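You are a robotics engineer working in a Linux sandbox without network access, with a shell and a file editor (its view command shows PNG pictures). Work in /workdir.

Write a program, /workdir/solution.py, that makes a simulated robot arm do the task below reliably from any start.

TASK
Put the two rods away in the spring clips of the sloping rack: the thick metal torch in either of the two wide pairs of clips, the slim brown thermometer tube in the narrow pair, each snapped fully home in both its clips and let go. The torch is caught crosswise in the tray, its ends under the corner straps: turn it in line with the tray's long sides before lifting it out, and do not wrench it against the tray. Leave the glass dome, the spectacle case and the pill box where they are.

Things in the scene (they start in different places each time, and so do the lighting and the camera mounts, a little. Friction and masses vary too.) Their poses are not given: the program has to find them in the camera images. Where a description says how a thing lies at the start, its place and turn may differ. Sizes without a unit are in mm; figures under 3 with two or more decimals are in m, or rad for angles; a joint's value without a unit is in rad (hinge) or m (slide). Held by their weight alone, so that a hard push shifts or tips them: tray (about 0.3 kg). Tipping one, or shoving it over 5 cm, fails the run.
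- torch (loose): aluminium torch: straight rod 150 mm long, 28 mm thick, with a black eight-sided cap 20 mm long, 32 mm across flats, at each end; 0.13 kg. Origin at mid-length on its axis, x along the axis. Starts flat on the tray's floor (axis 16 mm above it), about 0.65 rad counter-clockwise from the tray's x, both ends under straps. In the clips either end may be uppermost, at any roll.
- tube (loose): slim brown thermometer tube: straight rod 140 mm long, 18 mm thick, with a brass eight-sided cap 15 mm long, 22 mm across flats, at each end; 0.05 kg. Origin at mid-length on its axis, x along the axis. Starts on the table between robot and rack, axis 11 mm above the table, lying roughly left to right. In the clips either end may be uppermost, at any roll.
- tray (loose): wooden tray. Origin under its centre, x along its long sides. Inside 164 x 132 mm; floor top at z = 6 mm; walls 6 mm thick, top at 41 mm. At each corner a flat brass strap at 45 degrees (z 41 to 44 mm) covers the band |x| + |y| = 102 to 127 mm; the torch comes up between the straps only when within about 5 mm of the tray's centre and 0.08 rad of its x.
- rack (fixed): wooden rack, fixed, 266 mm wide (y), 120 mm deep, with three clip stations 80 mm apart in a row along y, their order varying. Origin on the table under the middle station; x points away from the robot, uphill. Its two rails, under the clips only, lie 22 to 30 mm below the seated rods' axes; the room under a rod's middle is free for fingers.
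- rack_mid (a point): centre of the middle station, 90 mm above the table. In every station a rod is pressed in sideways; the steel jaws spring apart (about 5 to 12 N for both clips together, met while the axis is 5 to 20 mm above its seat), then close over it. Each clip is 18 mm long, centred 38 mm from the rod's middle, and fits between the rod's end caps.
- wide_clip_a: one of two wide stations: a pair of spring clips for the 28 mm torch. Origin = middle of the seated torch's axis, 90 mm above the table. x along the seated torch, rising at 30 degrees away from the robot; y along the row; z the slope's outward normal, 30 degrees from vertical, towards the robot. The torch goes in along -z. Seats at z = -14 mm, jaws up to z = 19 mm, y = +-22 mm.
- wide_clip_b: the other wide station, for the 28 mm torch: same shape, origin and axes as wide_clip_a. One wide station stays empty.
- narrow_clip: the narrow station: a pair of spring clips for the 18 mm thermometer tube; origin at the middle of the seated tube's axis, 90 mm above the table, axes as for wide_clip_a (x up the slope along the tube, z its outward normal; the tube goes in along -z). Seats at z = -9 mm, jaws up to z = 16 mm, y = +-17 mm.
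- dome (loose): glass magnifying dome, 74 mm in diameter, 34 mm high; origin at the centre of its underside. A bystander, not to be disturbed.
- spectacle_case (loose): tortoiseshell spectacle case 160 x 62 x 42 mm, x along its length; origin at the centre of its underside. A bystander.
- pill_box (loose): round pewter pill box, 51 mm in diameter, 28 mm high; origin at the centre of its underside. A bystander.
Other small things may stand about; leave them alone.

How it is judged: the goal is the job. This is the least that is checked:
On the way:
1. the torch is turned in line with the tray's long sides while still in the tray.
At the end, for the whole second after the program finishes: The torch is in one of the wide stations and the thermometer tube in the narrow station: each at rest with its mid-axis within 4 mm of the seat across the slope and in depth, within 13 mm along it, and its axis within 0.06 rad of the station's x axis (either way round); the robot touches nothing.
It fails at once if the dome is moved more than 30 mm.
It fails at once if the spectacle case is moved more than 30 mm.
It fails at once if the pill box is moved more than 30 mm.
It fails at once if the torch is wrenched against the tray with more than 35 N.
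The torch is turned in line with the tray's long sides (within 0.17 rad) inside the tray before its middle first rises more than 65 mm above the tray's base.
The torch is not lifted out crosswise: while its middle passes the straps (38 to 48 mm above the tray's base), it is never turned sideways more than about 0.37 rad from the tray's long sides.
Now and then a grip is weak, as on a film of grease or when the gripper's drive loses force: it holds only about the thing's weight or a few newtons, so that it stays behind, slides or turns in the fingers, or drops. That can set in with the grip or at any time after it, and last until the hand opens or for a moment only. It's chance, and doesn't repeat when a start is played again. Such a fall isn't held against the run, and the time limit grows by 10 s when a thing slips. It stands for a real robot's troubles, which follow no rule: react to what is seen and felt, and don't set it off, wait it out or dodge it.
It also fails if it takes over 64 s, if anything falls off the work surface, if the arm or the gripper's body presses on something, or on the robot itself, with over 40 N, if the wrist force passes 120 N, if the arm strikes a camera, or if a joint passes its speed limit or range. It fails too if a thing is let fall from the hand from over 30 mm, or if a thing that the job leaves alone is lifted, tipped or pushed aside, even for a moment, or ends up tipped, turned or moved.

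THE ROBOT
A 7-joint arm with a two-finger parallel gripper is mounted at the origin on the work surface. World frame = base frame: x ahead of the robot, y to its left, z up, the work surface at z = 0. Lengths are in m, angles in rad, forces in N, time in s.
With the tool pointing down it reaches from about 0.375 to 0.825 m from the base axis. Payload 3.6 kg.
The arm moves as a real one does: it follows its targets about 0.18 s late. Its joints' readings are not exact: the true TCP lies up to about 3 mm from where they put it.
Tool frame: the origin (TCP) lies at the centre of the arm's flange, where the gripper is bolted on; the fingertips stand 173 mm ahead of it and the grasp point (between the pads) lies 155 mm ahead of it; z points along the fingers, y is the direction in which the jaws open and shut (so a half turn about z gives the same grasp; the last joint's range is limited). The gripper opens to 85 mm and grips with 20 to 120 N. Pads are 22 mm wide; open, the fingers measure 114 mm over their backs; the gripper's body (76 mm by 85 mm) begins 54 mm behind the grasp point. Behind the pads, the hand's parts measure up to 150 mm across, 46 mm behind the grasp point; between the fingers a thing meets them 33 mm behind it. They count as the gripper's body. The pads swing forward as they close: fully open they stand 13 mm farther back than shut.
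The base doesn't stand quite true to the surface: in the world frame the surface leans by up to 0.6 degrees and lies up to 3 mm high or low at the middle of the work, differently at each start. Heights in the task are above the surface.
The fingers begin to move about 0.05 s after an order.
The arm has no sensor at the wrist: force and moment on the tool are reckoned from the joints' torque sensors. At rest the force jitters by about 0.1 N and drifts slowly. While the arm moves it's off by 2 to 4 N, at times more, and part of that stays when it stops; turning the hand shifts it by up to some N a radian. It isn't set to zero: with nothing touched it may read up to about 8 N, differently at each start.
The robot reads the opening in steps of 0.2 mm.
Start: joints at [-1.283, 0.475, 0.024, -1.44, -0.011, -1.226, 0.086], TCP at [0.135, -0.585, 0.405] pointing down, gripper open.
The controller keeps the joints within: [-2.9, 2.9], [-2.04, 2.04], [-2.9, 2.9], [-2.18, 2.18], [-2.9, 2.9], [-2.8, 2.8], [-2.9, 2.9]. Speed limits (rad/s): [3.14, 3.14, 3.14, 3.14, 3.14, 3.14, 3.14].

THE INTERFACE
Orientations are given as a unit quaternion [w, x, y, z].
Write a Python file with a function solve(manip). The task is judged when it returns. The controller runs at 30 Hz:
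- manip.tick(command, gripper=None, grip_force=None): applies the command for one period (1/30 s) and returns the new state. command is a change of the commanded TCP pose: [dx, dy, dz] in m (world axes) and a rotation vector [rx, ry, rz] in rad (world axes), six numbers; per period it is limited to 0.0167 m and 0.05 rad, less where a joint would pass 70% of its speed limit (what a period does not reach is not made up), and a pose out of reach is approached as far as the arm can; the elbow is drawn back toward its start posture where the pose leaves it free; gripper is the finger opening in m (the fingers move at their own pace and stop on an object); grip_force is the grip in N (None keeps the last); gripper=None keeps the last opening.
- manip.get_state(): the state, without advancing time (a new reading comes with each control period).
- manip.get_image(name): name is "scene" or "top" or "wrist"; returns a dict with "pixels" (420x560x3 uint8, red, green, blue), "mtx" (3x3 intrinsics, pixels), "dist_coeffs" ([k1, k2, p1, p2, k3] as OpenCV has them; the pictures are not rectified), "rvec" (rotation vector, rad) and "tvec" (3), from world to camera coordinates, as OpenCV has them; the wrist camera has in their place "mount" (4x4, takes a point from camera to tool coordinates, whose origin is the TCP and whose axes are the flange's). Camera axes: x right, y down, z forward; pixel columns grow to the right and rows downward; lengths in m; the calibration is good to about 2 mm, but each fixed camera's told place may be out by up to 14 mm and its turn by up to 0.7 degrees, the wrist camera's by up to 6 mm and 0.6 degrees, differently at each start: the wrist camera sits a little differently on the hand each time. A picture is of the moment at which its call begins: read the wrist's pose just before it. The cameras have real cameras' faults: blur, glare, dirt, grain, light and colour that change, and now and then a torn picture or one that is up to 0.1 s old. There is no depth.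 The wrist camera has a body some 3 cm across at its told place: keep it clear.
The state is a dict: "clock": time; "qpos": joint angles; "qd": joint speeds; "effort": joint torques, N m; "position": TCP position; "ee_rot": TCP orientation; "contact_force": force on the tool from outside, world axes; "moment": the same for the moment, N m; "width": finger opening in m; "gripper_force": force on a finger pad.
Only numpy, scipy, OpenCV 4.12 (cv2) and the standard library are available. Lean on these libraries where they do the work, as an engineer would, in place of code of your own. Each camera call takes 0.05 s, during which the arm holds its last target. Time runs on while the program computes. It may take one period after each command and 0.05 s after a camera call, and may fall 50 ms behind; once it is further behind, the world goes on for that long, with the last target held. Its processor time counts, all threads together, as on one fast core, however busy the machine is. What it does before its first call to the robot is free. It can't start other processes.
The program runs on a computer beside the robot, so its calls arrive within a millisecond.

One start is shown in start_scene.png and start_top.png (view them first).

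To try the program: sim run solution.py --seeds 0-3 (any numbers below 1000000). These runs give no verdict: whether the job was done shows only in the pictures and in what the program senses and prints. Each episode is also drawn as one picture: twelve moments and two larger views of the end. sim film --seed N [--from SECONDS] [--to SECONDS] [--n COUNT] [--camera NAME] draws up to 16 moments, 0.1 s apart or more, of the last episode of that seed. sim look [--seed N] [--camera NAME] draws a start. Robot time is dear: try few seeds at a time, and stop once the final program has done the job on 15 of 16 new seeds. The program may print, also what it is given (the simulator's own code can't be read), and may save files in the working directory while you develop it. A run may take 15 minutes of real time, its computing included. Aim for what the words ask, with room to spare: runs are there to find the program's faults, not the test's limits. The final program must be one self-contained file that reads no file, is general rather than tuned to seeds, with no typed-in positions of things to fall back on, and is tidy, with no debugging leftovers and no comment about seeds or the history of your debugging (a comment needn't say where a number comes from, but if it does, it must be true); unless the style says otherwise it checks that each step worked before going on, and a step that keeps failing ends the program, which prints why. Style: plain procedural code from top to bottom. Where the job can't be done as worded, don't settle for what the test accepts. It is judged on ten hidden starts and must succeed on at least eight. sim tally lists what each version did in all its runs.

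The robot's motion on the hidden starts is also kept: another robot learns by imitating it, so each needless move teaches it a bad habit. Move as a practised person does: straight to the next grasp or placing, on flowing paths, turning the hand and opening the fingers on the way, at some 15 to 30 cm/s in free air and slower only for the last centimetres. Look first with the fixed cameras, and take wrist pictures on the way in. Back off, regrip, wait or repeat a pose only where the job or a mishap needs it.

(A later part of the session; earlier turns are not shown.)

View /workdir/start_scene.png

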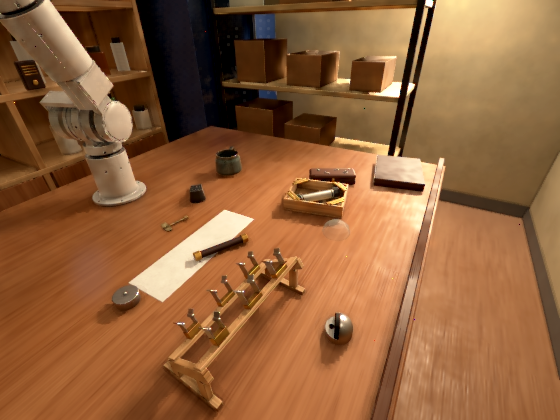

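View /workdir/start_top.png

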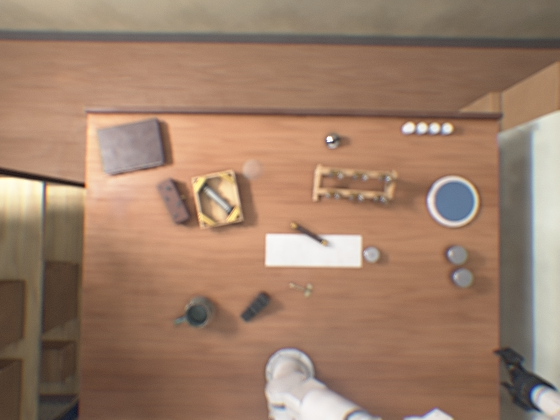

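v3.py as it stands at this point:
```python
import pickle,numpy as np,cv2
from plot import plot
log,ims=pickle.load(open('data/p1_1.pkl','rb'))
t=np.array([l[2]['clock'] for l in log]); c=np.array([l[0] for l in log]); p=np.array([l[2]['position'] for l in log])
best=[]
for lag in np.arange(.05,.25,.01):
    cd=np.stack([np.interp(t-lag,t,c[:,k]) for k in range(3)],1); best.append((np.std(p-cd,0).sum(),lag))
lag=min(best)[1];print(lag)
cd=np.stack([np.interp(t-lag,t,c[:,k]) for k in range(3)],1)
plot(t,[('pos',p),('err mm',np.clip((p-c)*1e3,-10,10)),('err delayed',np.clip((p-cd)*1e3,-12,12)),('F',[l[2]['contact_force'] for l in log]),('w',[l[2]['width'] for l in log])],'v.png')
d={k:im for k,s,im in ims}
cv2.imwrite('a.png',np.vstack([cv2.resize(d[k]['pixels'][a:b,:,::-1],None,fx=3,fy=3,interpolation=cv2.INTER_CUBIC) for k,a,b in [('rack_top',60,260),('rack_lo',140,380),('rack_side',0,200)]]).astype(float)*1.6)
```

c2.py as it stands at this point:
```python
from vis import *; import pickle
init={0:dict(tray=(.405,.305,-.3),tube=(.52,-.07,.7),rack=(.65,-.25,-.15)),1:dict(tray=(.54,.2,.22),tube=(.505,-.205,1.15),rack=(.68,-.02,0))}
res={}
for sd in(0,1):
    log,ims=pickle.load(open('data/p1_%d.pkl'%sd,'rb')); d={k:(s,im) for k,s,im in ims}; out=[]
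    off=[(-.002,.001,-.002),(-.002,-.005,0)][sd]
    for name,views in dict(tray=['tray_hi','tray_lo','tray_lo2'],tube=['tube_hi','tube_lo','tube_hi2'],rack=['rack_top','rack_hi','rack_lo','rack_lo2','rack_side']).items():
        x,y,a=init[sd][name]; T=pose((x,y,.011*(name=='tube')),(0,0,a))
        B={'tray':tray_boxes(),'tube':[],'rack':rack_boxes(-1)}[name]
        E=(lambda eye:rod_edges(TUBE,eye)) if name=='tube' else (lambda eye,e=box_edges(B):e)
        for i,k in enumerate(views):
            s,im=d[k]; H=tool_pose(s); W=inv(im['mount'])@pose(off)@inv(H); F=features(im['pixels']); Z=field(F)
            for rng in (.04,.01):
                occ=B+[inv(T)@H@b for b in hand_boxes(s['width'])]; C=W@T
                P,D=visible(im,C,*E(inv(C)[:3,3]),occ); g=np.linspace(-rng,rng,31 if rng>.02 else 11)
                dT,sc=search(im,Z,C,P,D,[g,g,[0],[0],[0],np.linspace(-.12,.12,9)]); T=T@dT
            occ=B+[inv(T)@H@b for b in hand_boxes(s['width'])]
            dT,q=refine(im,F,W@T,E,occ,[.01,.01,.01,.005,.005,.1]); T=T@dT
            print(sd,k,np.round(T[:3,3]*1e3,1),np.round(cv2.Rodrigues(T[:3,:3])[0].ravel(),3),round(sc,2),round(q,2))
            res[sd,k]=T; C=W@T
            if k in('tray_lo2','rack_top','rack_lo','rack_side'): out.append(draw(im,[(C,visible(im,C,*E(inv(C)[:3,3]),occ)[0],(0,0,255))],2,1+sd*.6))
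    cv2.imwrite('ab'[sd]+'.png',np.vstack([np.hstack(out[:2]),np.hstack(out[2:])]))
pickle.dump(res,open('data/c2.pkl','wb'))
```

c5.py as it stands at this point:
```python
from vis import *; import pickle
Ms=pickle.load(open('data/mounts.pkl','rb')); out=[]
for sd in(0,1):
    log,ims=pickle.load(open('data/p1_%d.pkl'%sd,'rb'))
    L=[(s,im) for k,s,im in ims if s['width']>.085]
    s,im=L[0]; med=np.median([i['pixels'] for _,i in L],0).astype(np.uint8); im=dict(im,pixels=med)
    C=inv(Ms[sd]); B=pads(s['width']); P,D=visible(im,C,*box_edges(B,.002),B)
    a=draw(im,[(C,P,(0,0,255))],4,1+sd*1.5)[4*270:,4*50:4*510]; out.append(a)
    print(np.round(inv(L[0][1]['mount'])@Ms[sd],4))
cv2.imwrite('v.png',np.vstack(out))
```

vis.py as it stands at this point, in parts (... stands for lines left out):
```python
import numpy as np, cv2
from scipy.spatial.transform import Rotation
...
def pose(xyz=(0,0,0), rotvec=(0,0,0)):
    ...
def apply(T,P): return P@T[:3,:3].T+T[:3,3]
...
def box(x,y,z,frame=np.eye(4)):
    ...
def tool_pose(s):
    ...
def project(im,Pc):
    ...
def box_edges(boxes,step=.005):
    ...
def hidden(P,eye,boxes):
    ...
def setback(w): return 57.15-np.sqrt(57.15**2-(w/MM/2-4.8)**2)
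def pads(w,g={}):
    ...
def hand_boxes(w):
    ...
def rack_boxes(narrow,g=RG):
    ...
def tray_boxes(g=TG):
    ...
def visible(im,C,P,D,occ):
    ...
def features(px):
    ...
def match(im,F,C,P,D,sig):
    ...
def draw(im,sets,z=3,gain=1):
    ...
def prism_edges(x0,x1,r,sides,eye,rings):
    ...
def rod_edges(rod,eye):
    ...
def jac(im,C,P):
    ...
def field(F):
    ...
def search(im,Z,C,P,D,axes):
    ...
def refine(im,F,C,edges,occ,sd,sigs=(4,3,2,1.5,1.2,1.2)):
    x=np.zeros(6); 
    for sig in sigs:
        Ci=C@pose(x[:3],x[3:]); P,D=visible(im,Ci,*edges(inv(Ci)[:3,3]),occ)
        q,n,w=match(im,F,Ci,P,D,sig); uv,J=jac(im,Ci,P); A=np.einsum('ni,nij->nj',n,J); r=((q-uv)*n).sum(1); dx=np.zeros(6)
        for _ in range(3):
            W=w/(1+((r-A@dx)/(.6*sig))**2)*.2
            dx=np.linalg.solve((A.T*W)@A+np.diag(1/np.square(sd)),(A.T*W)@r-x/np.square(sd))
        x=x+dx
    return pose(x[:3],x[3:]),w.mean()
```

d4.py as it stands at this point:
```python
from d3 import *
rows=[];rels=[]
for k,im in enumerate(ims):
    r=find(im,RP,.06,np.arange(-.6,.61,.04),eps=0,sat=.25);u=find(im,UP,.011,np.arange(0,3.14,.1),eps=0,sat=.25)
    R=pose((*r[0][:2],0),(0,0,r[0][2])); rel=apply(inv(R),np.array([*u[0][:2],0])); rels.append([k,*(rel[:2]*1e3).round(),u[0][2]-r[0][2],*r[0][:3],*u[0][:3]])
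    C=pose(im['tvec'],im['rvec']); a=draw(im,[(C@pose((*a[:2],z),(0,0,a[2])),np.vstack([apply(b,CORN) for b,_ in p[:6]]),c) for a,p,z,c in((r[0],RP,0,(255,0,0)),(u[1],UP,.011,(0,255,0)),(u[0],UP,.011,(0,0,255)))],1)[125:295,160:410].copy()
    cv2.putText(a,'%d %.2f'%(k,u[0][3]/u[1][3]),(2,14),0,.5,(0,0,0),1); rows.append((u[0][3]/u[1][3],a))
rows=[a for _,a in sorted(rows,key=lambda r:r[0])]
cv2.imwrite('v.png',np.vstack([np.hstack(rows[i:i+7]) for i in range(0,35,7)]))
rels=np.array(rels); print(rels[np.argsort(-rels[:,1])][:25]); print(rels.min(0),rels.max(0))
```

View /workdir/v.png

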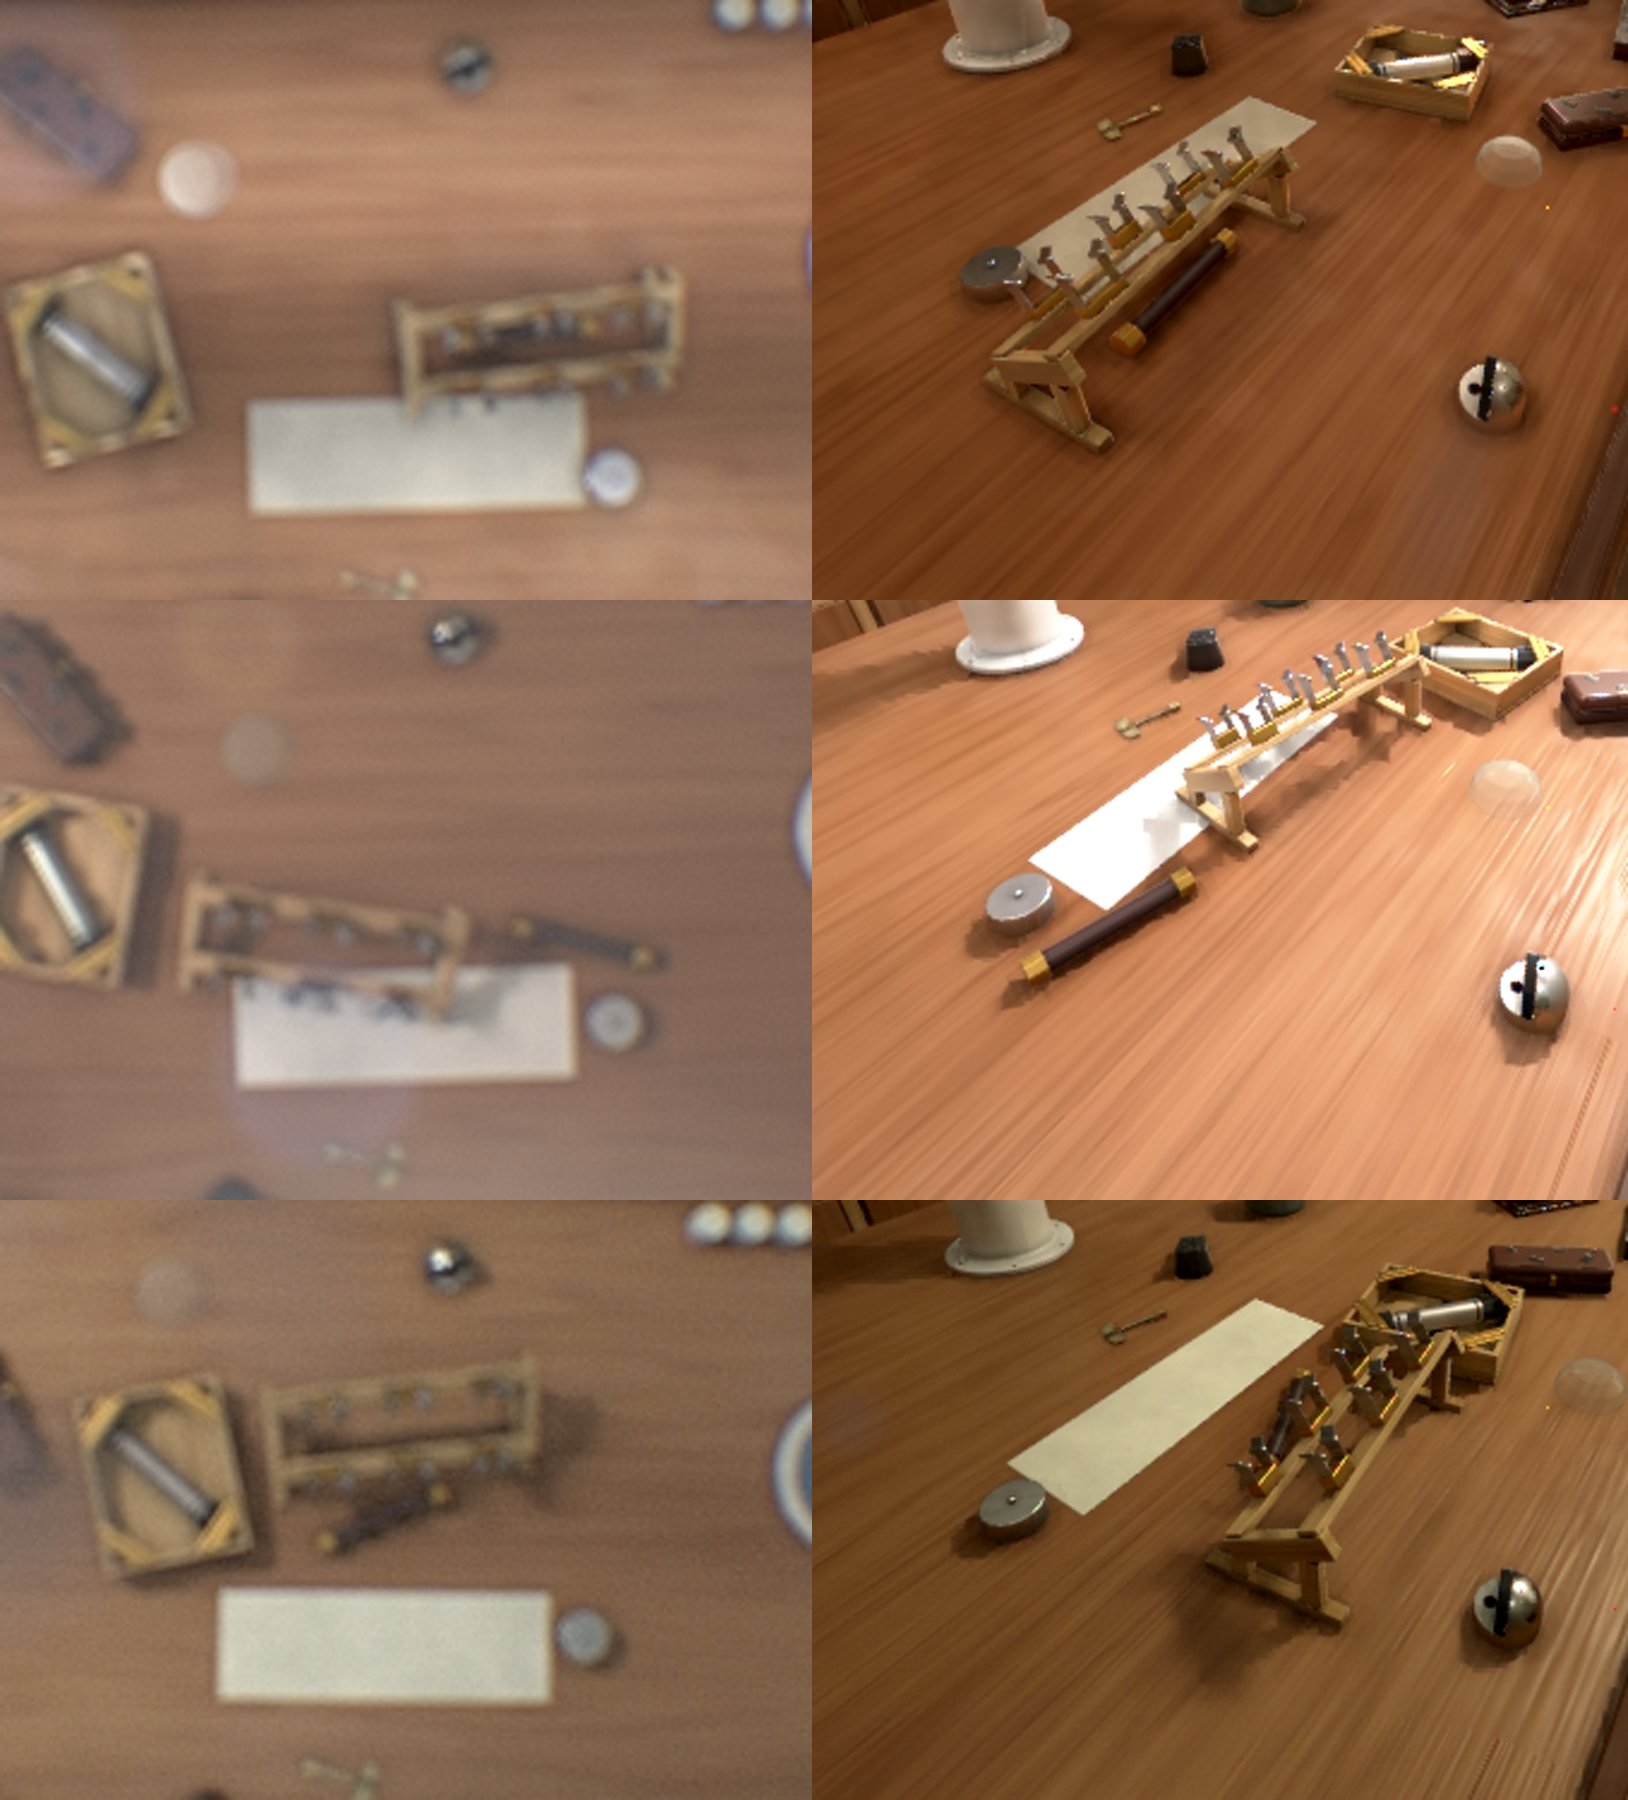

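```bash
cd /workdir; cat > k1.py <<'E'
from vis import *; import pickle
from scipy.optimize import least_squares
np.set_printoptions(suppress=True,linewidth=170,precision=4)
log,ims=pickle.load(open('data/p1_1.pkl','rb'))
S=[l[2] for l in log]; H=np.array([tool_pose(s) for s in S]); q=np.array([s['qpos'] for s in S])
def f(x):
    w=H[:,:3,3]-x[0]*H[:,:3,2]-[0,0,x[1]]; return np.linalg.norm(w,axis=1)-np.sqrt(x[2]**2+x[3]**2+2*x[2]*x[3]*np.cos(q[:,3]))
r=least_squares(f,[.1,.34,.4,.41]); print(r.x,r.fun.std(), 'min dist',np.sqrt(r.x[2]**2+r.x[3]**2+2*r.x[2]*r.x[3]*np.cos(2.18)))
t=np.array([s['clock'] for s in S]); c=np.array([l[0] for l in log]); p=H[:,:3,3]
tt=np.arange(t[0],t[-1],.002); cc=c[np.minimum(np.searchsorted(t,tt),len(t)-1)]
from scipy.signal import lfilter
for d,tau in[(.19,.002),(.16,.03),(.13,.06),(.1,.09),(.07,.12),(.04,.15)]:
    a=np.exp(-.002/tau); y=lfilter([1-a],[1,-a],cc-cc[0],axis=0)+cc[0]; e=p-np.stack([np.interp(t-d,tt,y[:,k]) for k in range(3)],1); print(d,tau,e.std(0)*1e3,np.diff(e,axis=0).std(0)*1e3)
res=pickle.load(open('data/c2.pkl','rb')); Ms=pickle.load(open('data/mounts.pkl','rb'))
for sd in (0,1):
  log,ims=pickle.load(open('data/p1_%d.pkl'%sd,'rb'))
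  for i,(k,s,im) in enumerate(ims):
    if k[:7] in('tray_hi','tube_hi'):
        B=tray_boxes() if k[:4]=='tray' else []; E=(lambda e:box_edges(B)) if B else (lambda e:rod_edges(TUBE,e)); T=res[sd,k[:7]]; Hh=tool_pose(s); W=inv(Hh@Ms[sd]); F=features(im['pixels'])
        occ=B+[inv(T)@Hh@b for b in hand_boxes(s['width'])]; P,D=visible(im,W@T,*E(inv(W@T)[:3,3]),occ)
        if len(P)<40: continue
        g=np.linspace(-.03,.03,25); dT,sc=search(im,field(F),W@T,P,D,[g,g,[0],[0],[0],[-.04,0,.04]]); T=T@dT
        dT,sc=refine(im,F,W@T,E,occ,[.01,.01,.01,.005,.005,.1]); T=T@dT
        j=np.searchsorted([l[2]['clock'] for l in log],s['clock']); v=(log[j][2]['position']-log[j-1][2]['position'])*30
        print(sd,k,T[:3,3]*1e3,round(sc,2),v)
E
python3 k1.py
cat > f1.py <<'E'
from vis import *; import pickle,glob
np.set_printoptions(suppress=True,linewidth=170,precision=1)
fs=sorted(glob.glob('data/p0_*'),key=lambda f:int(f.split('_')[1])); ims=[pickle.load(open(f,'rb'))['wrist'][0] for f in fs]
SEG=np.array([[(8,42.7,160),(-8,42.7,160)],[(-11,42.7,156),(-11,42.7,140)],[(11,43.9,157),(11,43.9,127)],[(11,50.2,158),(11,50.2,128)],[(11,44,159.7),(11,49.5,159.7)],[(11,44.5,122.5),(11,49,122.5)]],float)
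def edges():
    P,D,I=[],[],[]
    for i,(a,b) in enumerate(SEG):
        for m in((1,1,1),(1,-1,1)):
            L=np.linalg.norm(b-a); n=int(L/1.5) if L>10 else 6; P.append(np.linspace(a,b,n)*m*MM); D.append(np.tile((b-a)/L*m,(n,1))); I+=[i*2+(m[1]<0)]*n
    return np.vstack(P),np.vstack(D),np.array(I)
P,D,I=edges(); out=[];offs=[];E=[]
for im in ims:
    F=features(im['pixels']); C=inv(im['mount'])@pose((0,0,.155)); Q=P-[0,0,.155]; g=np.arange(-.008,.0081,.001)
    dT,sc=search(im,field(F),C,Q,D,[g,g,g[::2],[0],[0],[0]]); C=C@dT
    d2,q=refine(im,F,C,lambda e:(Q,D),[pose((9,9,9))],[.004,.004,.004,.002,.002,.006],(2,1.5,1.5,1.2)); C=C@d2; dT=dT@d2
    u,n,w=match(im,F,C,Q,D,1.5); r=((u-project(im,apply(C,Q)))*n).sum(1); offs.append([np.median(r[I==i]) for i in range(12)]); E.append(np.r_[dT[:3,3],cv2.Rodrigues(dT[:3,:3])[0].ravel()]*1e3)
    print(E[-1],'%.2f %.2f'%(sc,q),np.array(offs[-1]))
    a=draw(im,[(C,Q,(0,0,255))],2,130/im['pixels'].mean())[540:]; out.append(np.hstack([a[:,180:420],a[:,720:960]]))
print(np.mean(E,0),np.median(offs,0))
cv2.imwrite('v.png',np.vstack([np.hstack(out[i:i+3]) for i in range(0,18,3)]))
E
python3 f1.py
```

View /workdir/v.png

```text
[0.1083 0.2113 0.3256 0.5466] 0.007697441547266385 min dist 0.44845278652359977
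0.19 0.002 [1.5145 2.3614 2.1292] [0.4457 0.683  0.3119]
0.16 0.03 [1.3655 2.2637 2.0104] [0.3159 0.5079 0.2764]
0.13 0.06 [1.2429 2.2888 1.9186] [0.2417 0.4662 0.2251]
0.1 0.09 [1.1723 2.413  1.868 ] [0.2217 0.4995 0.2003]
0.07 0.12 [1.2672 2.6643 1.9324] [0.2393 0.5536 0.2331]
0.04 0.15 [1.5641 3.0455 2.1332] [0.2797 0.6191 0.3077]
0 tube_hi_mv [512.3112 -68.846    9.1681] 0.45 [ 0.1444  0.1962 -0.0171]
0 tube_hi_mv [510.5564 -71.2538  11.7169] 0.59 [ 0.0361  0.0404 -0.0063]
0 tube_hi [510.4349 -71.1769  11.7421] 0.59 [ 0.0006  0.0012 -0.0001]
0 tube_hi2 [510.9244 -71.9636  12.5928] 0.65 [-0.0009 -0.0004  0.0072]
0 tray_hi_mv [395.8745 301.1842   3.1362] 0.37 [-0.0881  0.2375 -0.0011]
0 tray_hi_mv [395.5552 300.0617   4.1652] 0.48 [-0.0068  0.0586 -0.0032]
0 tray_hi [395.5635 299.9074   3.8782] 0.51 [ 0.0009  0.0001 -0.0007]
1 tube_hi_mv [ 514.999  -225.2284    9.4998] 0.53 [ 0.1579  0.1875 -0.0355]
1 tube_hi_mv [ 513.1704 -225.977    11.1305] 0.66 [ 0.0531  0.0574 -0.0075]
1 tube_hi [ 513.0406 -226.2346   11.2909] 0.69 [ 0.0002  0.0003 -0.0002]
1 tube_hi2 [ 513.7219 -226.8072   11.5993] 0.7 [-0.004  -0.0053  0.0057]
1 tray_hi_mv [549.475  187.5812   0.9604] 0.36 [-0.0846  0.2447  0.008 ]
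1 tray_hi_mv [550.0949 184.9219   0.524 ] 0.41 [-0.0828  0.2127  0.0071]
1 tray_hi_mv [549.6984 184.4752   0.8299] 0.59 [-0.0491  0.1309  0.0033]
1 tray_hi [549.7071 184.0729   0.475 ] 0.63 [-0.0029 -0.0034  0.0003]
[-2.9  1.2 -3.9 -0.1  0.   0.9] 0.81 0.61 [-2.9  0.2  0.7 -0.4  1.7 -0.2 -0.3  1.2 -0.5  2.1 -3.1 -2.2]
[-2.3 -5.1 -3.6  0.   0.  -1.8] 0.81 0.60 [-2.1  2.3  0.4 -0.2  2.3 -0.3 -0.1  0.8  0.2  0.3 -1.3  2.4]
[ 0.6 -0.7 -3.   0.4  0.1 -3.1] 0.83 0.71 [-0.4 -0.2  0.2 -0.5  1.6 -0.  -0.5  0.8 -3.2  3.   0.3  0.1]
[-4.1 -0.2 -2.4 -0.1 -0.1  1.8] 0.79 0.49 [-2.8  3.  -0.6  0.1  1.4 -0.7 -1.6  1.3 -0.5 -0.2 -1.4  0.4]
[ 1.3 -0.9  4.3  0.3 -0.  -3.4] 0.79 0.68 [-0.1 -0.3  0.9 -0.3  2.  -0.1 -0.1  0.6 -2.4 -1.1  1.1  0.2]
[ 4.2  0.4  2.2 -0.4  0.   3.7] 0.81 0.65 [ 0.1  0.1  0.6 -0.5  2.2 -0.5 -0.5  0.7 -2.9  2.4 -0.8 -0.4]
[-0.   0.9 -4.9 -0.1 -0.   0.4] 0.82 0.59 [-0.7  0.1  0.6 -0.1  2.4 -0.6 -0.1  1.3 -2.2 -0.6  2.  -0.1]
[ 0.1 -2.7 -1.5  0.1 -0.  -2.7] 0.83 0.65 [ 0.  -0.1  0.6 -0.   2.  -0.5 -0.4  0.9 -1.1  3.8  0.3  0.2]
[-1.4 -3.4 -2.3 -0.  -0.  -2.2] 0.73 0.54 [-0.   1.9  0.4 -0.1  3.1 -0.4 -0.6  0.8 -2.6  0.6  0.3 -3.4]
[-0.   1.8 -4.  -0.  -0.   1.8] 0.80 0.50 [-3.3  0.8 -0.3 -1.   1.6 -1.9 -1.3  0.3 -0.1  0.2  0.6 -2.3]
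[-3.4 -4.7  2.5  0.4  0.  -3.4] 0.82 0.68 [-0.2 -0.3  0.4 -0.4  1.9 -0.  -0.2  1.  -2.9 -1.3  0.3  0.6]
[-4.2  0.7  1.4 -0.  -0.   1.3] 0.85 0.66 [-0.1  0.1 -0.5 -0.4  0.6 -0.2 -1.8  0.9  1.  -1.2 -2.2  0. ]
[ 1.9 -1.4 -5.9 -0.  -0.1  0. ] 0.85 0.61 [-2.1  1.4 -1.1 -0.7 -1.7 -0.3 -0.   0.5 -0.3  0.2  3.   0.4]
[-0.6  1.7 -4.2 -0.2  0.   0.6] 0.86 0.65 [-0.1  1.8  2.7 -0.3 -0.8 -0.4  1.2  0.6 -0.5 -0.2 -0.4  1.6]
[-3.2 -2.3 -5.3  0.1 -0.  -1.2] 0.81 0.61 [-0.8  2.9  1.5  0.1 -1.4 -0.5  0.2  1.1 -1.1 -0.   3.  -1.6]
[-3.1  0.1 -2.4 -0.  -0.  -1.5] 0.81 0.60 [-0.3  2.   2.3  0.1 -0.1 -0.7  1.7  1.1 -0.2  0.1 -0.5  1.3]
[ 0.7 -6.8 -5.5  0.1 -0.  -1.3] 0.82 0.68 [-0.3  2.3  1.4 -0.4 -0.3 -0.2  1.6  0.6 -0.4  0.1  0.3  1.8]
[ 3.7 -2.  -4.6 -0.3  0.   3.8] 0.85 0.69 [-0.   0.7  0.1 -0.4  1.5 -0.3 -1.   0.7 -3.1  2.1 -0.5 -1. ]
[-0.7 -1.3 -2.4  0.  -0.  -0.4] [-0.3  0.8  0.5 -0.3  1.6 -0.3 -0.2  0.8 -0.8  0.1  0.3  0.2]
```

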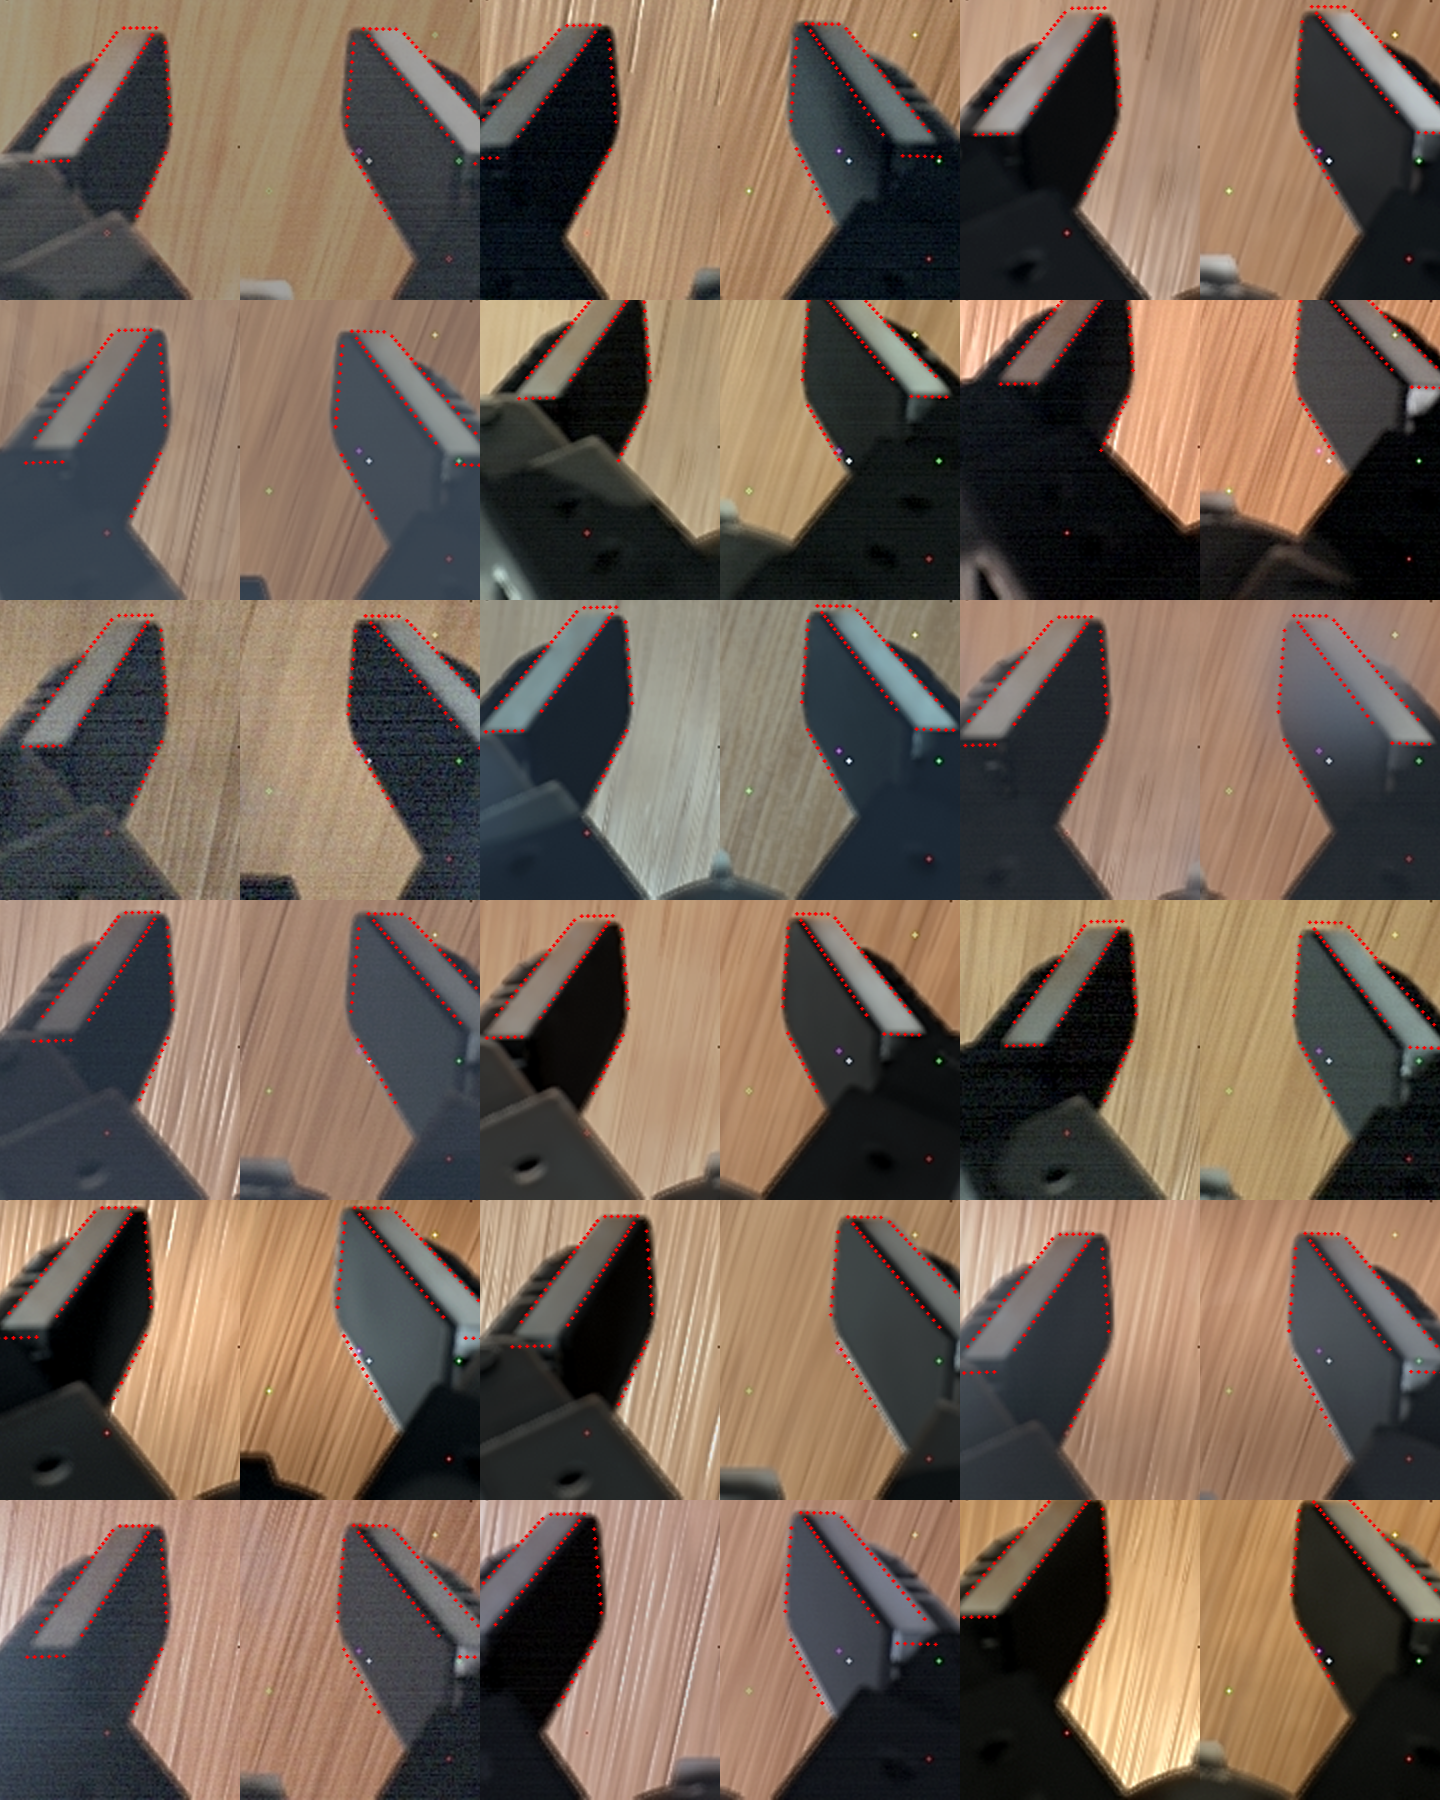

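```bash
cd /workdir; cat > f2.py <<'E'
from vis import *; import pickle,glob
np.set_printoptions(suppress=True,linewidth=190,precision=1)
fs=sorted(glob.glob('data/p0_*'),key=lambda f:int(f.split('_')[1])); ims=[pickle.load(open(f,'rb'))['wrist'][0] for f in fs]
def smatch(im,F,C,P,D,sig):
    uv=project(im,apply(C,P)); t=project(im,apply(C,P+D*1e-4))-uv; t/=np.linalg.norm(t,axis=1,keepdims=True); n=t[:,::-1]*(1,-1)
    m=int(2*sig+2); k=np.arange(-m-1,m+2)
    prof=sum(cv2.remap(F,(uv[:,None]+a*t[:,None]+k[:,None]*n[:,None]).astype(np.float32),None,cv2.INTER_LINEAR,borderMode=cv2.BORDER_REPLICATE) for a in(-1.5,0,1.5))/3
    g=np.maximum((prof[:,2:]-prof[:,:-2])@[1,.5,.5],0); c=g[:,1:-1]; k=k[2:-2]
    w=np.where((c>=g[:,2:])&(c>=g[:,:-2]),c*c/(c*c+.15**2),0)*np.exp(-.5*(k/sig)**2)
    j=w.argmax(1); i=np.arange(len(P)); a,b,c=g[i,j],g[i,j+1],g[i,j+2]
    off=k[j]+np.clip(.5*(a-c)/(a-2*b+c-1e-9),-.5,.5)
    return uv+off[:,None]*n,n,w[i,j]
import vis; vis.match=smatch
def edges(SEG):
    P,D,I=[],[],[]
    for i,(a,b) in enumerate(SEG):
        for m in((1,1,1),(1,-1,1)):
            L=np.linalg.norm(b-a); n=12 if L>3 else 3; P.append(np.linspace(a,b,n)*m*MM); D.append(np.tile((b-a)/L*m*-m[1],(n,1))); I+=[i*2+(m[1]<0)]*n
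    return np.vstack(P),np.vstack(D),np.array(I)
SEG=np.array([[(8,42.7,159.5),(-8,42.7,159.5)],[(-11,42.7,155),(-11,42.7,142)],[(11,44.2,130),(11,44.2,156)],[(19.5,37.5,110),(19.5,30,101)],[(11,44,159.5),(11,43.2,159.5)]],float)
for it in range(5):
  P,D,I=edges(SEG); out=[];offs=[];E=[];Js=[]
  for im in ims:
    F=features(im['pixels']); C=inv(im['mount'])@pose((0,0,.155)); Q=P-[0,0,.155]; g=np.arange(-.008,.0081,.001)
    dT,sc=search(im,field(F),C,Q,D,[g,g,g[::2],[0],[0],[0]]); C=C@dT
    d2,q=refine(im,F,C,lambda e:(Q,D),[pose((9,9,9))],[.004,.004,.004,.002,.002,.006],(5,3,2,1.5,1.5)); C=C@d2; dT=dT@d2
    u,n,w=smatch(im,F,C,Q,D,3); uv,J=jac(im,C,Q); r=((u-uv)*n).sum(1); offs.append([np.median(r[I==i]) for i in range(I.max()+1)]); E.append(np.r_[dT[:3,3],cv2.Rodrigues(dT[:3,:3])[0].ravel()]*1e3)
    A=np.einsum('ni,nij->nj',n,J)
    if it==4: print(E[-1],'%.2f %.2f'%(sc,q),np.array(offs[-1]))
    a=draw(im,[(C,Q,(0,0,255))],2,130/im['pixels'].mean())[520:]; out.append(np.hstack([a[:,200:440],a[:,700:940]]))
  o=np.median(offs,0); print(np.mean(E,0),np.std(E,0),o)
  for i,ax in((2,1),(3,1),(4,2),(1,0)): SEG[i,:,ax]+=(o[2*i]+o[2*i+1]*-1*0+0)*0+np.mean([o[2*i+s]/A[I==2*i+s,ax].mean()*(-1 if s and ax==1 else 1) for s in(0,1)])*1e3*(i!=1)
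print(SEG.reshape(-1,6))
cv2.imwrite('v.png',np.vstack([np.hstack(out[i:i+3]) for i in range(0,18,3)]))
E
python3 f2.py
```

View /workdir/v.png

```text
[-0.4 -1.  -2.1  0.   0.   1.6] [2.5 2.3 2.7 0.2 0.  1.9] [ 1.9  0.2  0.1 -0.5  0.2 -0.2 -1.3 -1.5 -2.1 -3.5]
[-0.4 -1.1 -1.4  0.2 -0.  -0.6] [2.5 2.4 2.5 0.2 0.  1.9] [ 0.7  0.  -0.  -0.3  0.4 -0.4 -2.6 -1.5 -0.6 -1.1]
[-0.4 -1.2 -1.   0.3 -0.  -1.3] [2.5 2.3 2.5 0.2 0.  2.3] [ 0.3 -0.1  0.  -0.2  0.4 -0.6 -3.  -1.5 -0.1 -0.5]
[-0.3 -1.2 -1.1  0.3  0.  -1.2] [2.5 2.3 2.6 0.2 0.  2.4] [ 0.4 -0.1  0.  -0.2  0.4 -0.6 -1.9 -1.5  0.1 -0.2]
[-2.6  1.  -1.8  0.5 -0.1 -4.3] 0.74 0.65 [ 0.8 -0.4 -0.2 -0.   0.5 -1.2  0.2 -0.1 -0.1 -1. ]
[-2.  -4.9 -0.9  0.4  0.  -3. ] 0.75 0.63 [ 0.4 -0.1  0.  -0.1  0.8 -0.8 -1.4 -0.3  0.8 -0.3]
[ 0.9 -0.7 -2.7  0.4  0.1 -2.3] 0.76 0.68 [ 0.7 -0.1  0.1 -0.2  0.4 -1.1 -1.9 -2.7  0.2 -0.2]
[-4.1 -0.1  1.1 -0.1 -0.   2.4] 0.72 0.62 [ 0.   0.3  0.6 -0.1  0.6  0.1 -2.4 -1.5 -0.2 -0.1]
[ 1.6 -0.4  2.5 -0.   0.1  3.2] 0.76 0.61 [ 3.8  0.2  0.1 -0.6 -0.1 -0.3 -0.8  0.3  3.2  0.8]
[4.6 0.5 2.6 0.1 0.  1.2] 0.73 0.67 [ 0.1  0.   0.2 -0.5  0.5 -0.5 -0.4 -3.  -0.2 -0.1]
[ 0.3  0.9 -4.   0.4 -0.  -3.1] 0.73 0.67 [ 0.3 -0.1  0.2 -0.1  0.8 -0.5 -0.2 -0.7  0.1 -0.6]
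[ 0.3 -2.6 -1.4  0.4  0.  -3.6] 0.72 0.64 [ 0.6 -0.1  0.1 -0.1  0.4 -0.4 -2.9 -1.2  0.4 -0.7]
[-1.2 -3.1 -0.8 -0.1  0.   1.7] 0.67 0.56 [-0.1  0.1  0.2 -0.2  1.6 -0.2  0.3 -2.1  0.2  0.2]
[ 0.3  1.5 -1.4  0.2 -0.  -1.3] 0.74 0.63 [ 0.2 -0.1  0.1 -0.1  0.7 -0.2 -4.9 -1.9  0.  -0.3]
[-3.1 -4.5  1.7  0.2  0.1  1.6] 0.77 0.64 [ 2.3  0.   0.3 -0.3  0.3 -0.7 -2.4  0.8  2.6  0.3]
[-4.3  0.7  1.9  0.   0.1  2.1] 0.77 0.71 [ 0.1  0.1  0.1 -0.5  0.2 -0.3 -2.4  1.4  0.1  0.1]
[ 2.5 -1.3 -3.9  0.4  0.  -2.2] 0.75 0.66 [ 0.4 -0.2 -0.3 -0.3  0.2 -1.3 -0.4 -7.  -0.2 -0. ]
[ 0.3  2.1 -2.9  0.2  0.2  0.1] 0.78 0.67 [ 0.5 -0.  -0.2 -0.5 -0.  -0.8 -3.1 -0.8 -0.   0.3]
[-2.6 -1.9 -3.2  0.1  0.  -0.5] 0.75 0.68 [ 0.3  0.1 -0.  -0.2  0.2 -0.2 -0.6 -1.1 -0.2 -0.1]
[-2.1  0.7 -1.7  0.2  0.1  0.8] 0.74 0.62 [ 2.   0.   0.4 -0.1  0.3 -0.2 -2.5 -1.5  1.1  0. ]
[ 1.6 -6.3 -3.9  0.4 -0.  -2.4] 0.75 0.67 [ 0.4 -0.2 -0.2 -0.3  0.4 -1.2 -3.6  0.  -0.1 -0.3]
[ 3.8 -1.9 -3.8 -0.   0.   3.9] 0.75 0.70 [ 0.   0.1  0.4 -0.6  0.3 -0.3 -0.7 -1.6 -0.4  0.5]
[-0.3 -1.1 -1.3  0.2  0.  -0.3] [2.5 2.3 2.2 0.2 0.1 2.5] [ 0.4 -0.   0.1 -0.2  0.4 -0.5 -1.7 -1.1  0.1 -0.1]
[[  8.   42.7 159.5  -8.   42.7 159.5]
 [-11.   42.7 155.  -11.   42.7 142. ]
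 [ 11.   44.1 130.   11.   44.1 156. ]
 [ 19.5  39.6 110.   19.5  32.1 101. ]
 [ 11.   44.  156.1  11.   43.2 156.1]]
```

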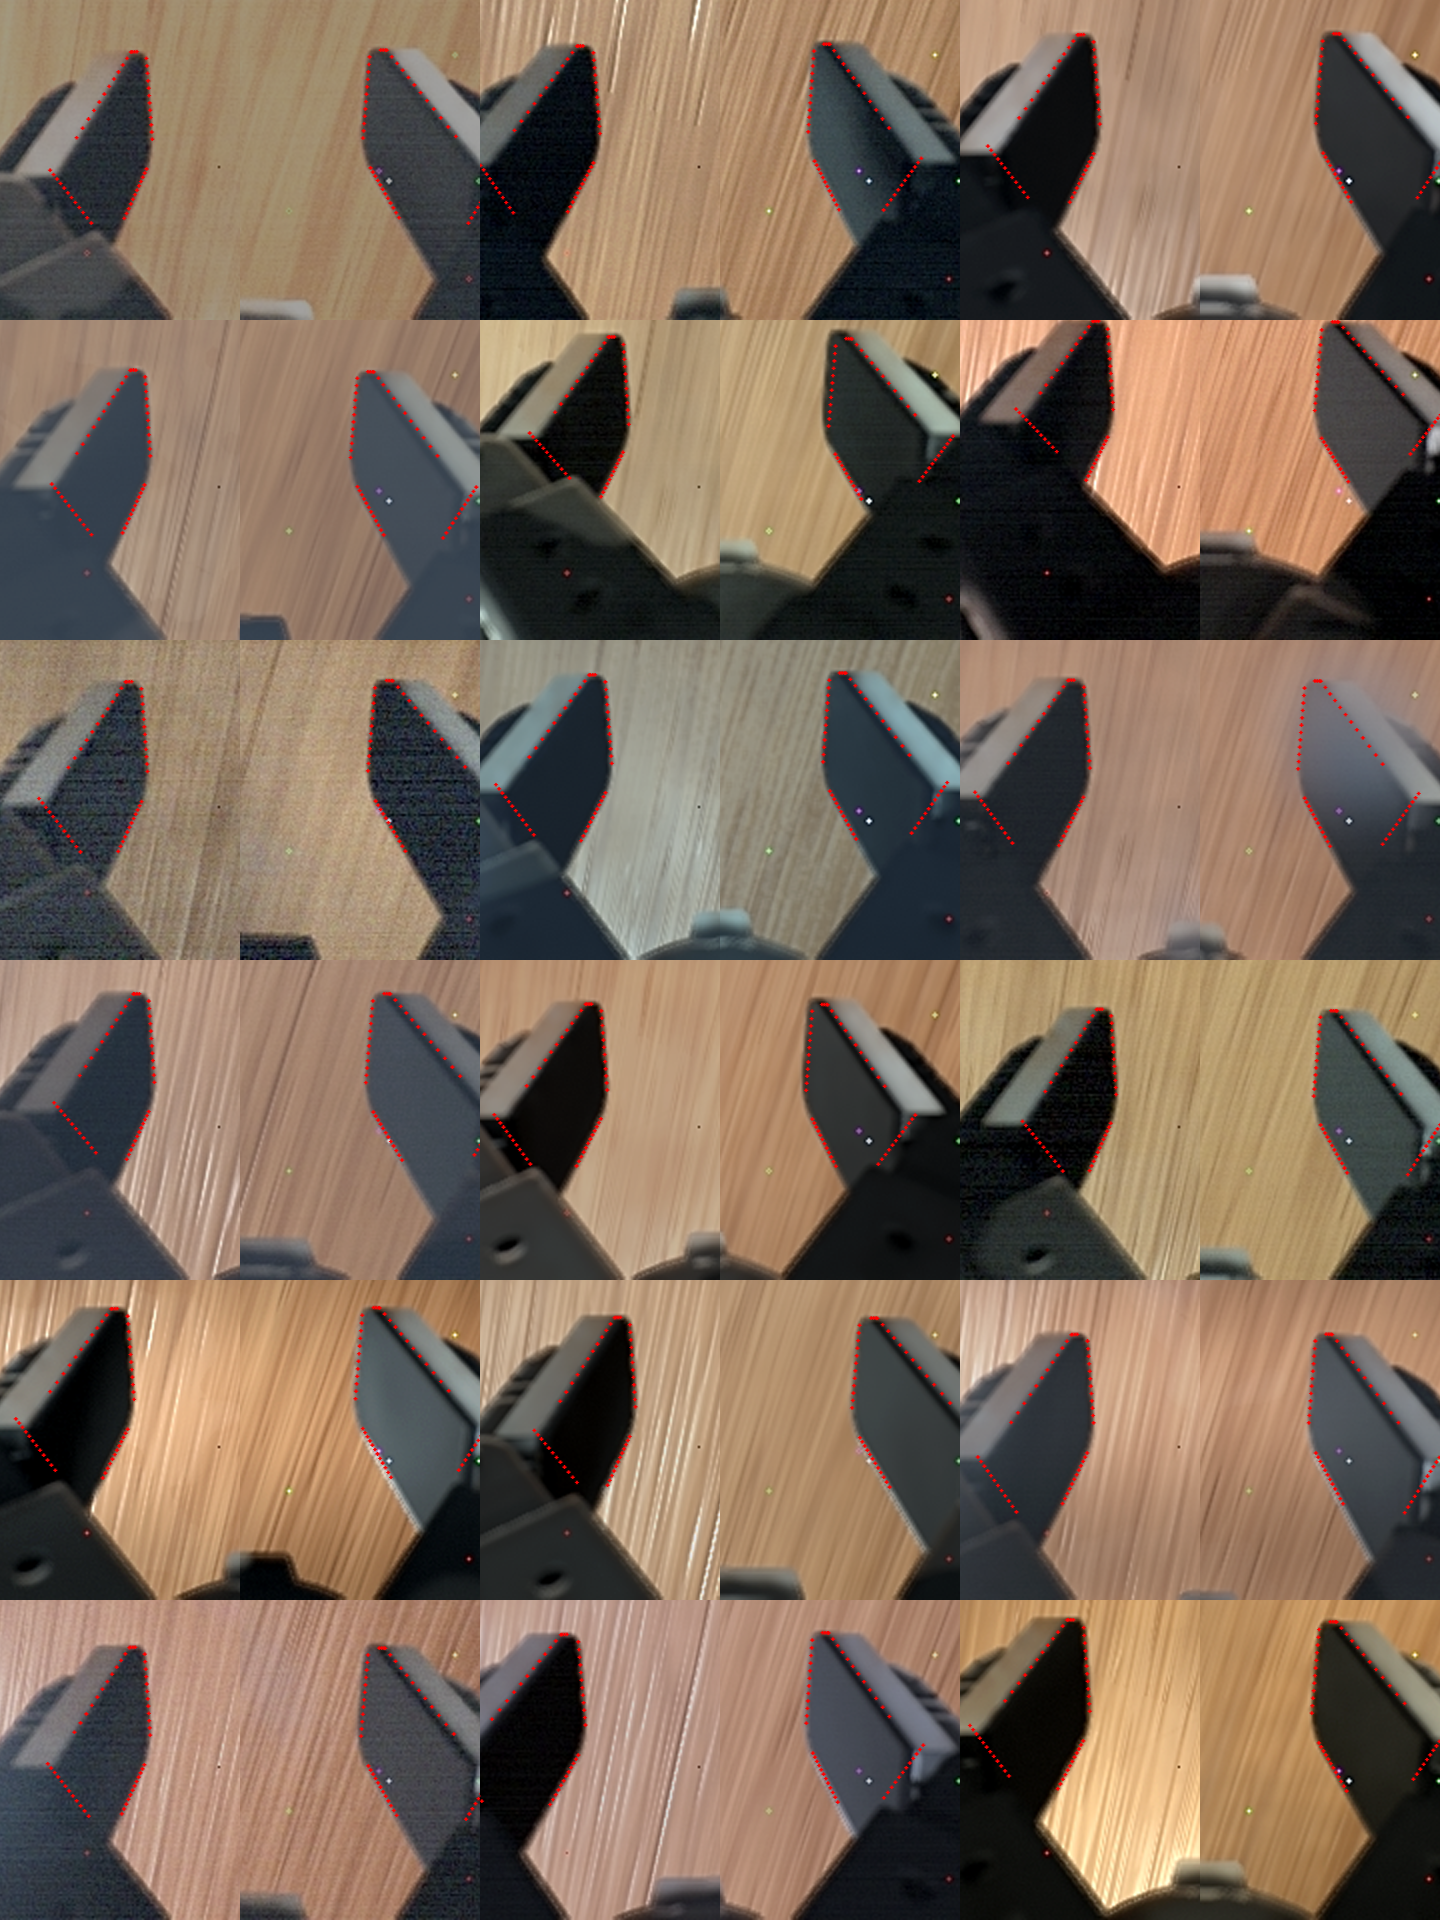

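```bash
cd /workdir; cat > f3.py <<'E'
from vis import *; import pickle
Ms=pickle.load(open('data/mounts.pkl','rb')); im=pickle.load(open('data/p1_0.pkl','rb'))[1][0][2]
for sd,pts in ((0,[(440,470),(540,595),(1580,535),(1547,595)]),(1,[(340,1085),(415,1195),(1455,1075),(1378,1195)])):
    for u,v in pts:
        p=np.array([[[u/4+50-.4,(v-600*sd)/4+270-.4]]]); r=Ms[sd][:3,:3]@np.r_[cv2.undistortPoints(p,im['mtx'],im['dist_coeffs']).ravel(),1]; o=Ms[sd][:3,3]
        print(sd,[((o+r*(x-o[0])/r[0])*1e3).round(1) for x in(.0195,.0135)])
E
python3 f3.py
```

```text
0 [array([ 19.5, -28.3,  97.7]), array([ 13.5, -30.9, 105.1])]
0 [array([ 19.5, -21.9,  89.9]), array([ 13.5, -23.7,  96.5])]
0 [array([19.5, 23.7, 92.8]), array([13.5, 27.1, 99.7])]
0 [array([19.5, 20.9, 89.4]), array([13.5, 23.9, 95.9])]
1 [array([ 19.5, -25.9,  94.4]), array([ 13.5, -29. , 101.8])]
1 [array([ 19.5, -20.4,  87.8]), array([ 13.5, -22.9,  94.4])]
1 [array([19.5, 25.1, 93.9]), array([ 13.5,  28. , 101.3])]
1 [array([19.5, 19.6, 87. ]), array([13.5, 21.8, 93.5])]
```

```bash
cd /workdir; cat > k2.py <<'E'
from vis import *; import pickle
from scipy.optimize import least_squares
np.set_printoptions(suppress=True,linewidth=170,precision=4)
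S=[l[2] for sd in (0,1) for l in pickle.load(open('data/p1_%d.pkl'%sd,'rb'))[0][::6]]; H=np.array([tool_pose(s) for s in S]); q=np.array([s['qpos'] for s in S])
def fk(x,q):
    T=np.eye(4)
    for t,ax,a in zip([(0,0,x[0]),(x[6],0,0),(0,0,x[1]),(x[4],0,0),(x[5],0,x[2]),(0,0,0),(x[7],0,x[3])],[(0,0,1),(0,1,0),(0,0,1),(0,-1,0),(0,0,1),(0,-1,0),(0,0,1)],q): T=T@pose(t,np.array(ax)*a)
    return T
r=least_squares(lambda x:np.concatenate([fk(x,a)[:3,3]-h[:3,3] for a,h in zip(q,H)]),[.34,.4,.4,.12,0,0,0,0]); print(r.x,r.fun.std(), fk(r.x,q[0]),H[0])
for q2 in np.arange(0,.8,.1): print(q2,fk(r.x,[0,q2,0,-2.18,0,q2+2.18-np.pi,0])[:3,3])
E
python3 k2.py; sed -i 's/print(rels\[np.argsort(-rels\[:,1\])\]\[:25\])/print(np.sort(np.hypot(rels[:,7],rels[:,8]))[:12])/' d4.py; python3 d4.py
```

```text
[ 0.1632  0.4616  0.3466  0.0989 -0.0757 -0.0057  0.1408  0.0123] 0.020806435416713117 [[-0.2271  0.9739  0.0007  0.1767]
 [ 0.9739  0.2271  0.0026 -0.5751]
 [ 0.0023  0.0013 -1.      0.3958]
 [ 0.      0.      0.      1.    ]] [[ 0.2275 -0.9738  0.0007  0.136 ]
 [-0.9738 -0.2275  0.0026 -0.5854]
 [-0.0023 -0.0013 -1.      0.4022]
 [ 0.      0.      0.      1.    ]]
0.0 [0.3404 0.     0.3322]
0.1 [0.3661 0.     0.3098]
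0.2 [0.3894 0.     0.2848]
0.30000000000000004 [0.4101 0.     0.2577]
0.4 [0.428  0.     0.2286]
0.5 [0.4429 0.     0.1979]
0.6000000000000001 [0.4547 0.     0.1658]
0.7000000000000001 [0.4632 0.     0.1328]
[0.397 0.409 0.409 0.418 0.424 0.432 0.433 0.435 0.44  0.44  0.441 0.441]
[   0.    -301.    -192.      -0.       0.492   -0.27    -0.2      0.36    -0.27     0.   ] [ 77.     26.    636.      2.96    0.72    0.002   0.24    0.608   0.406   3.   ]
```

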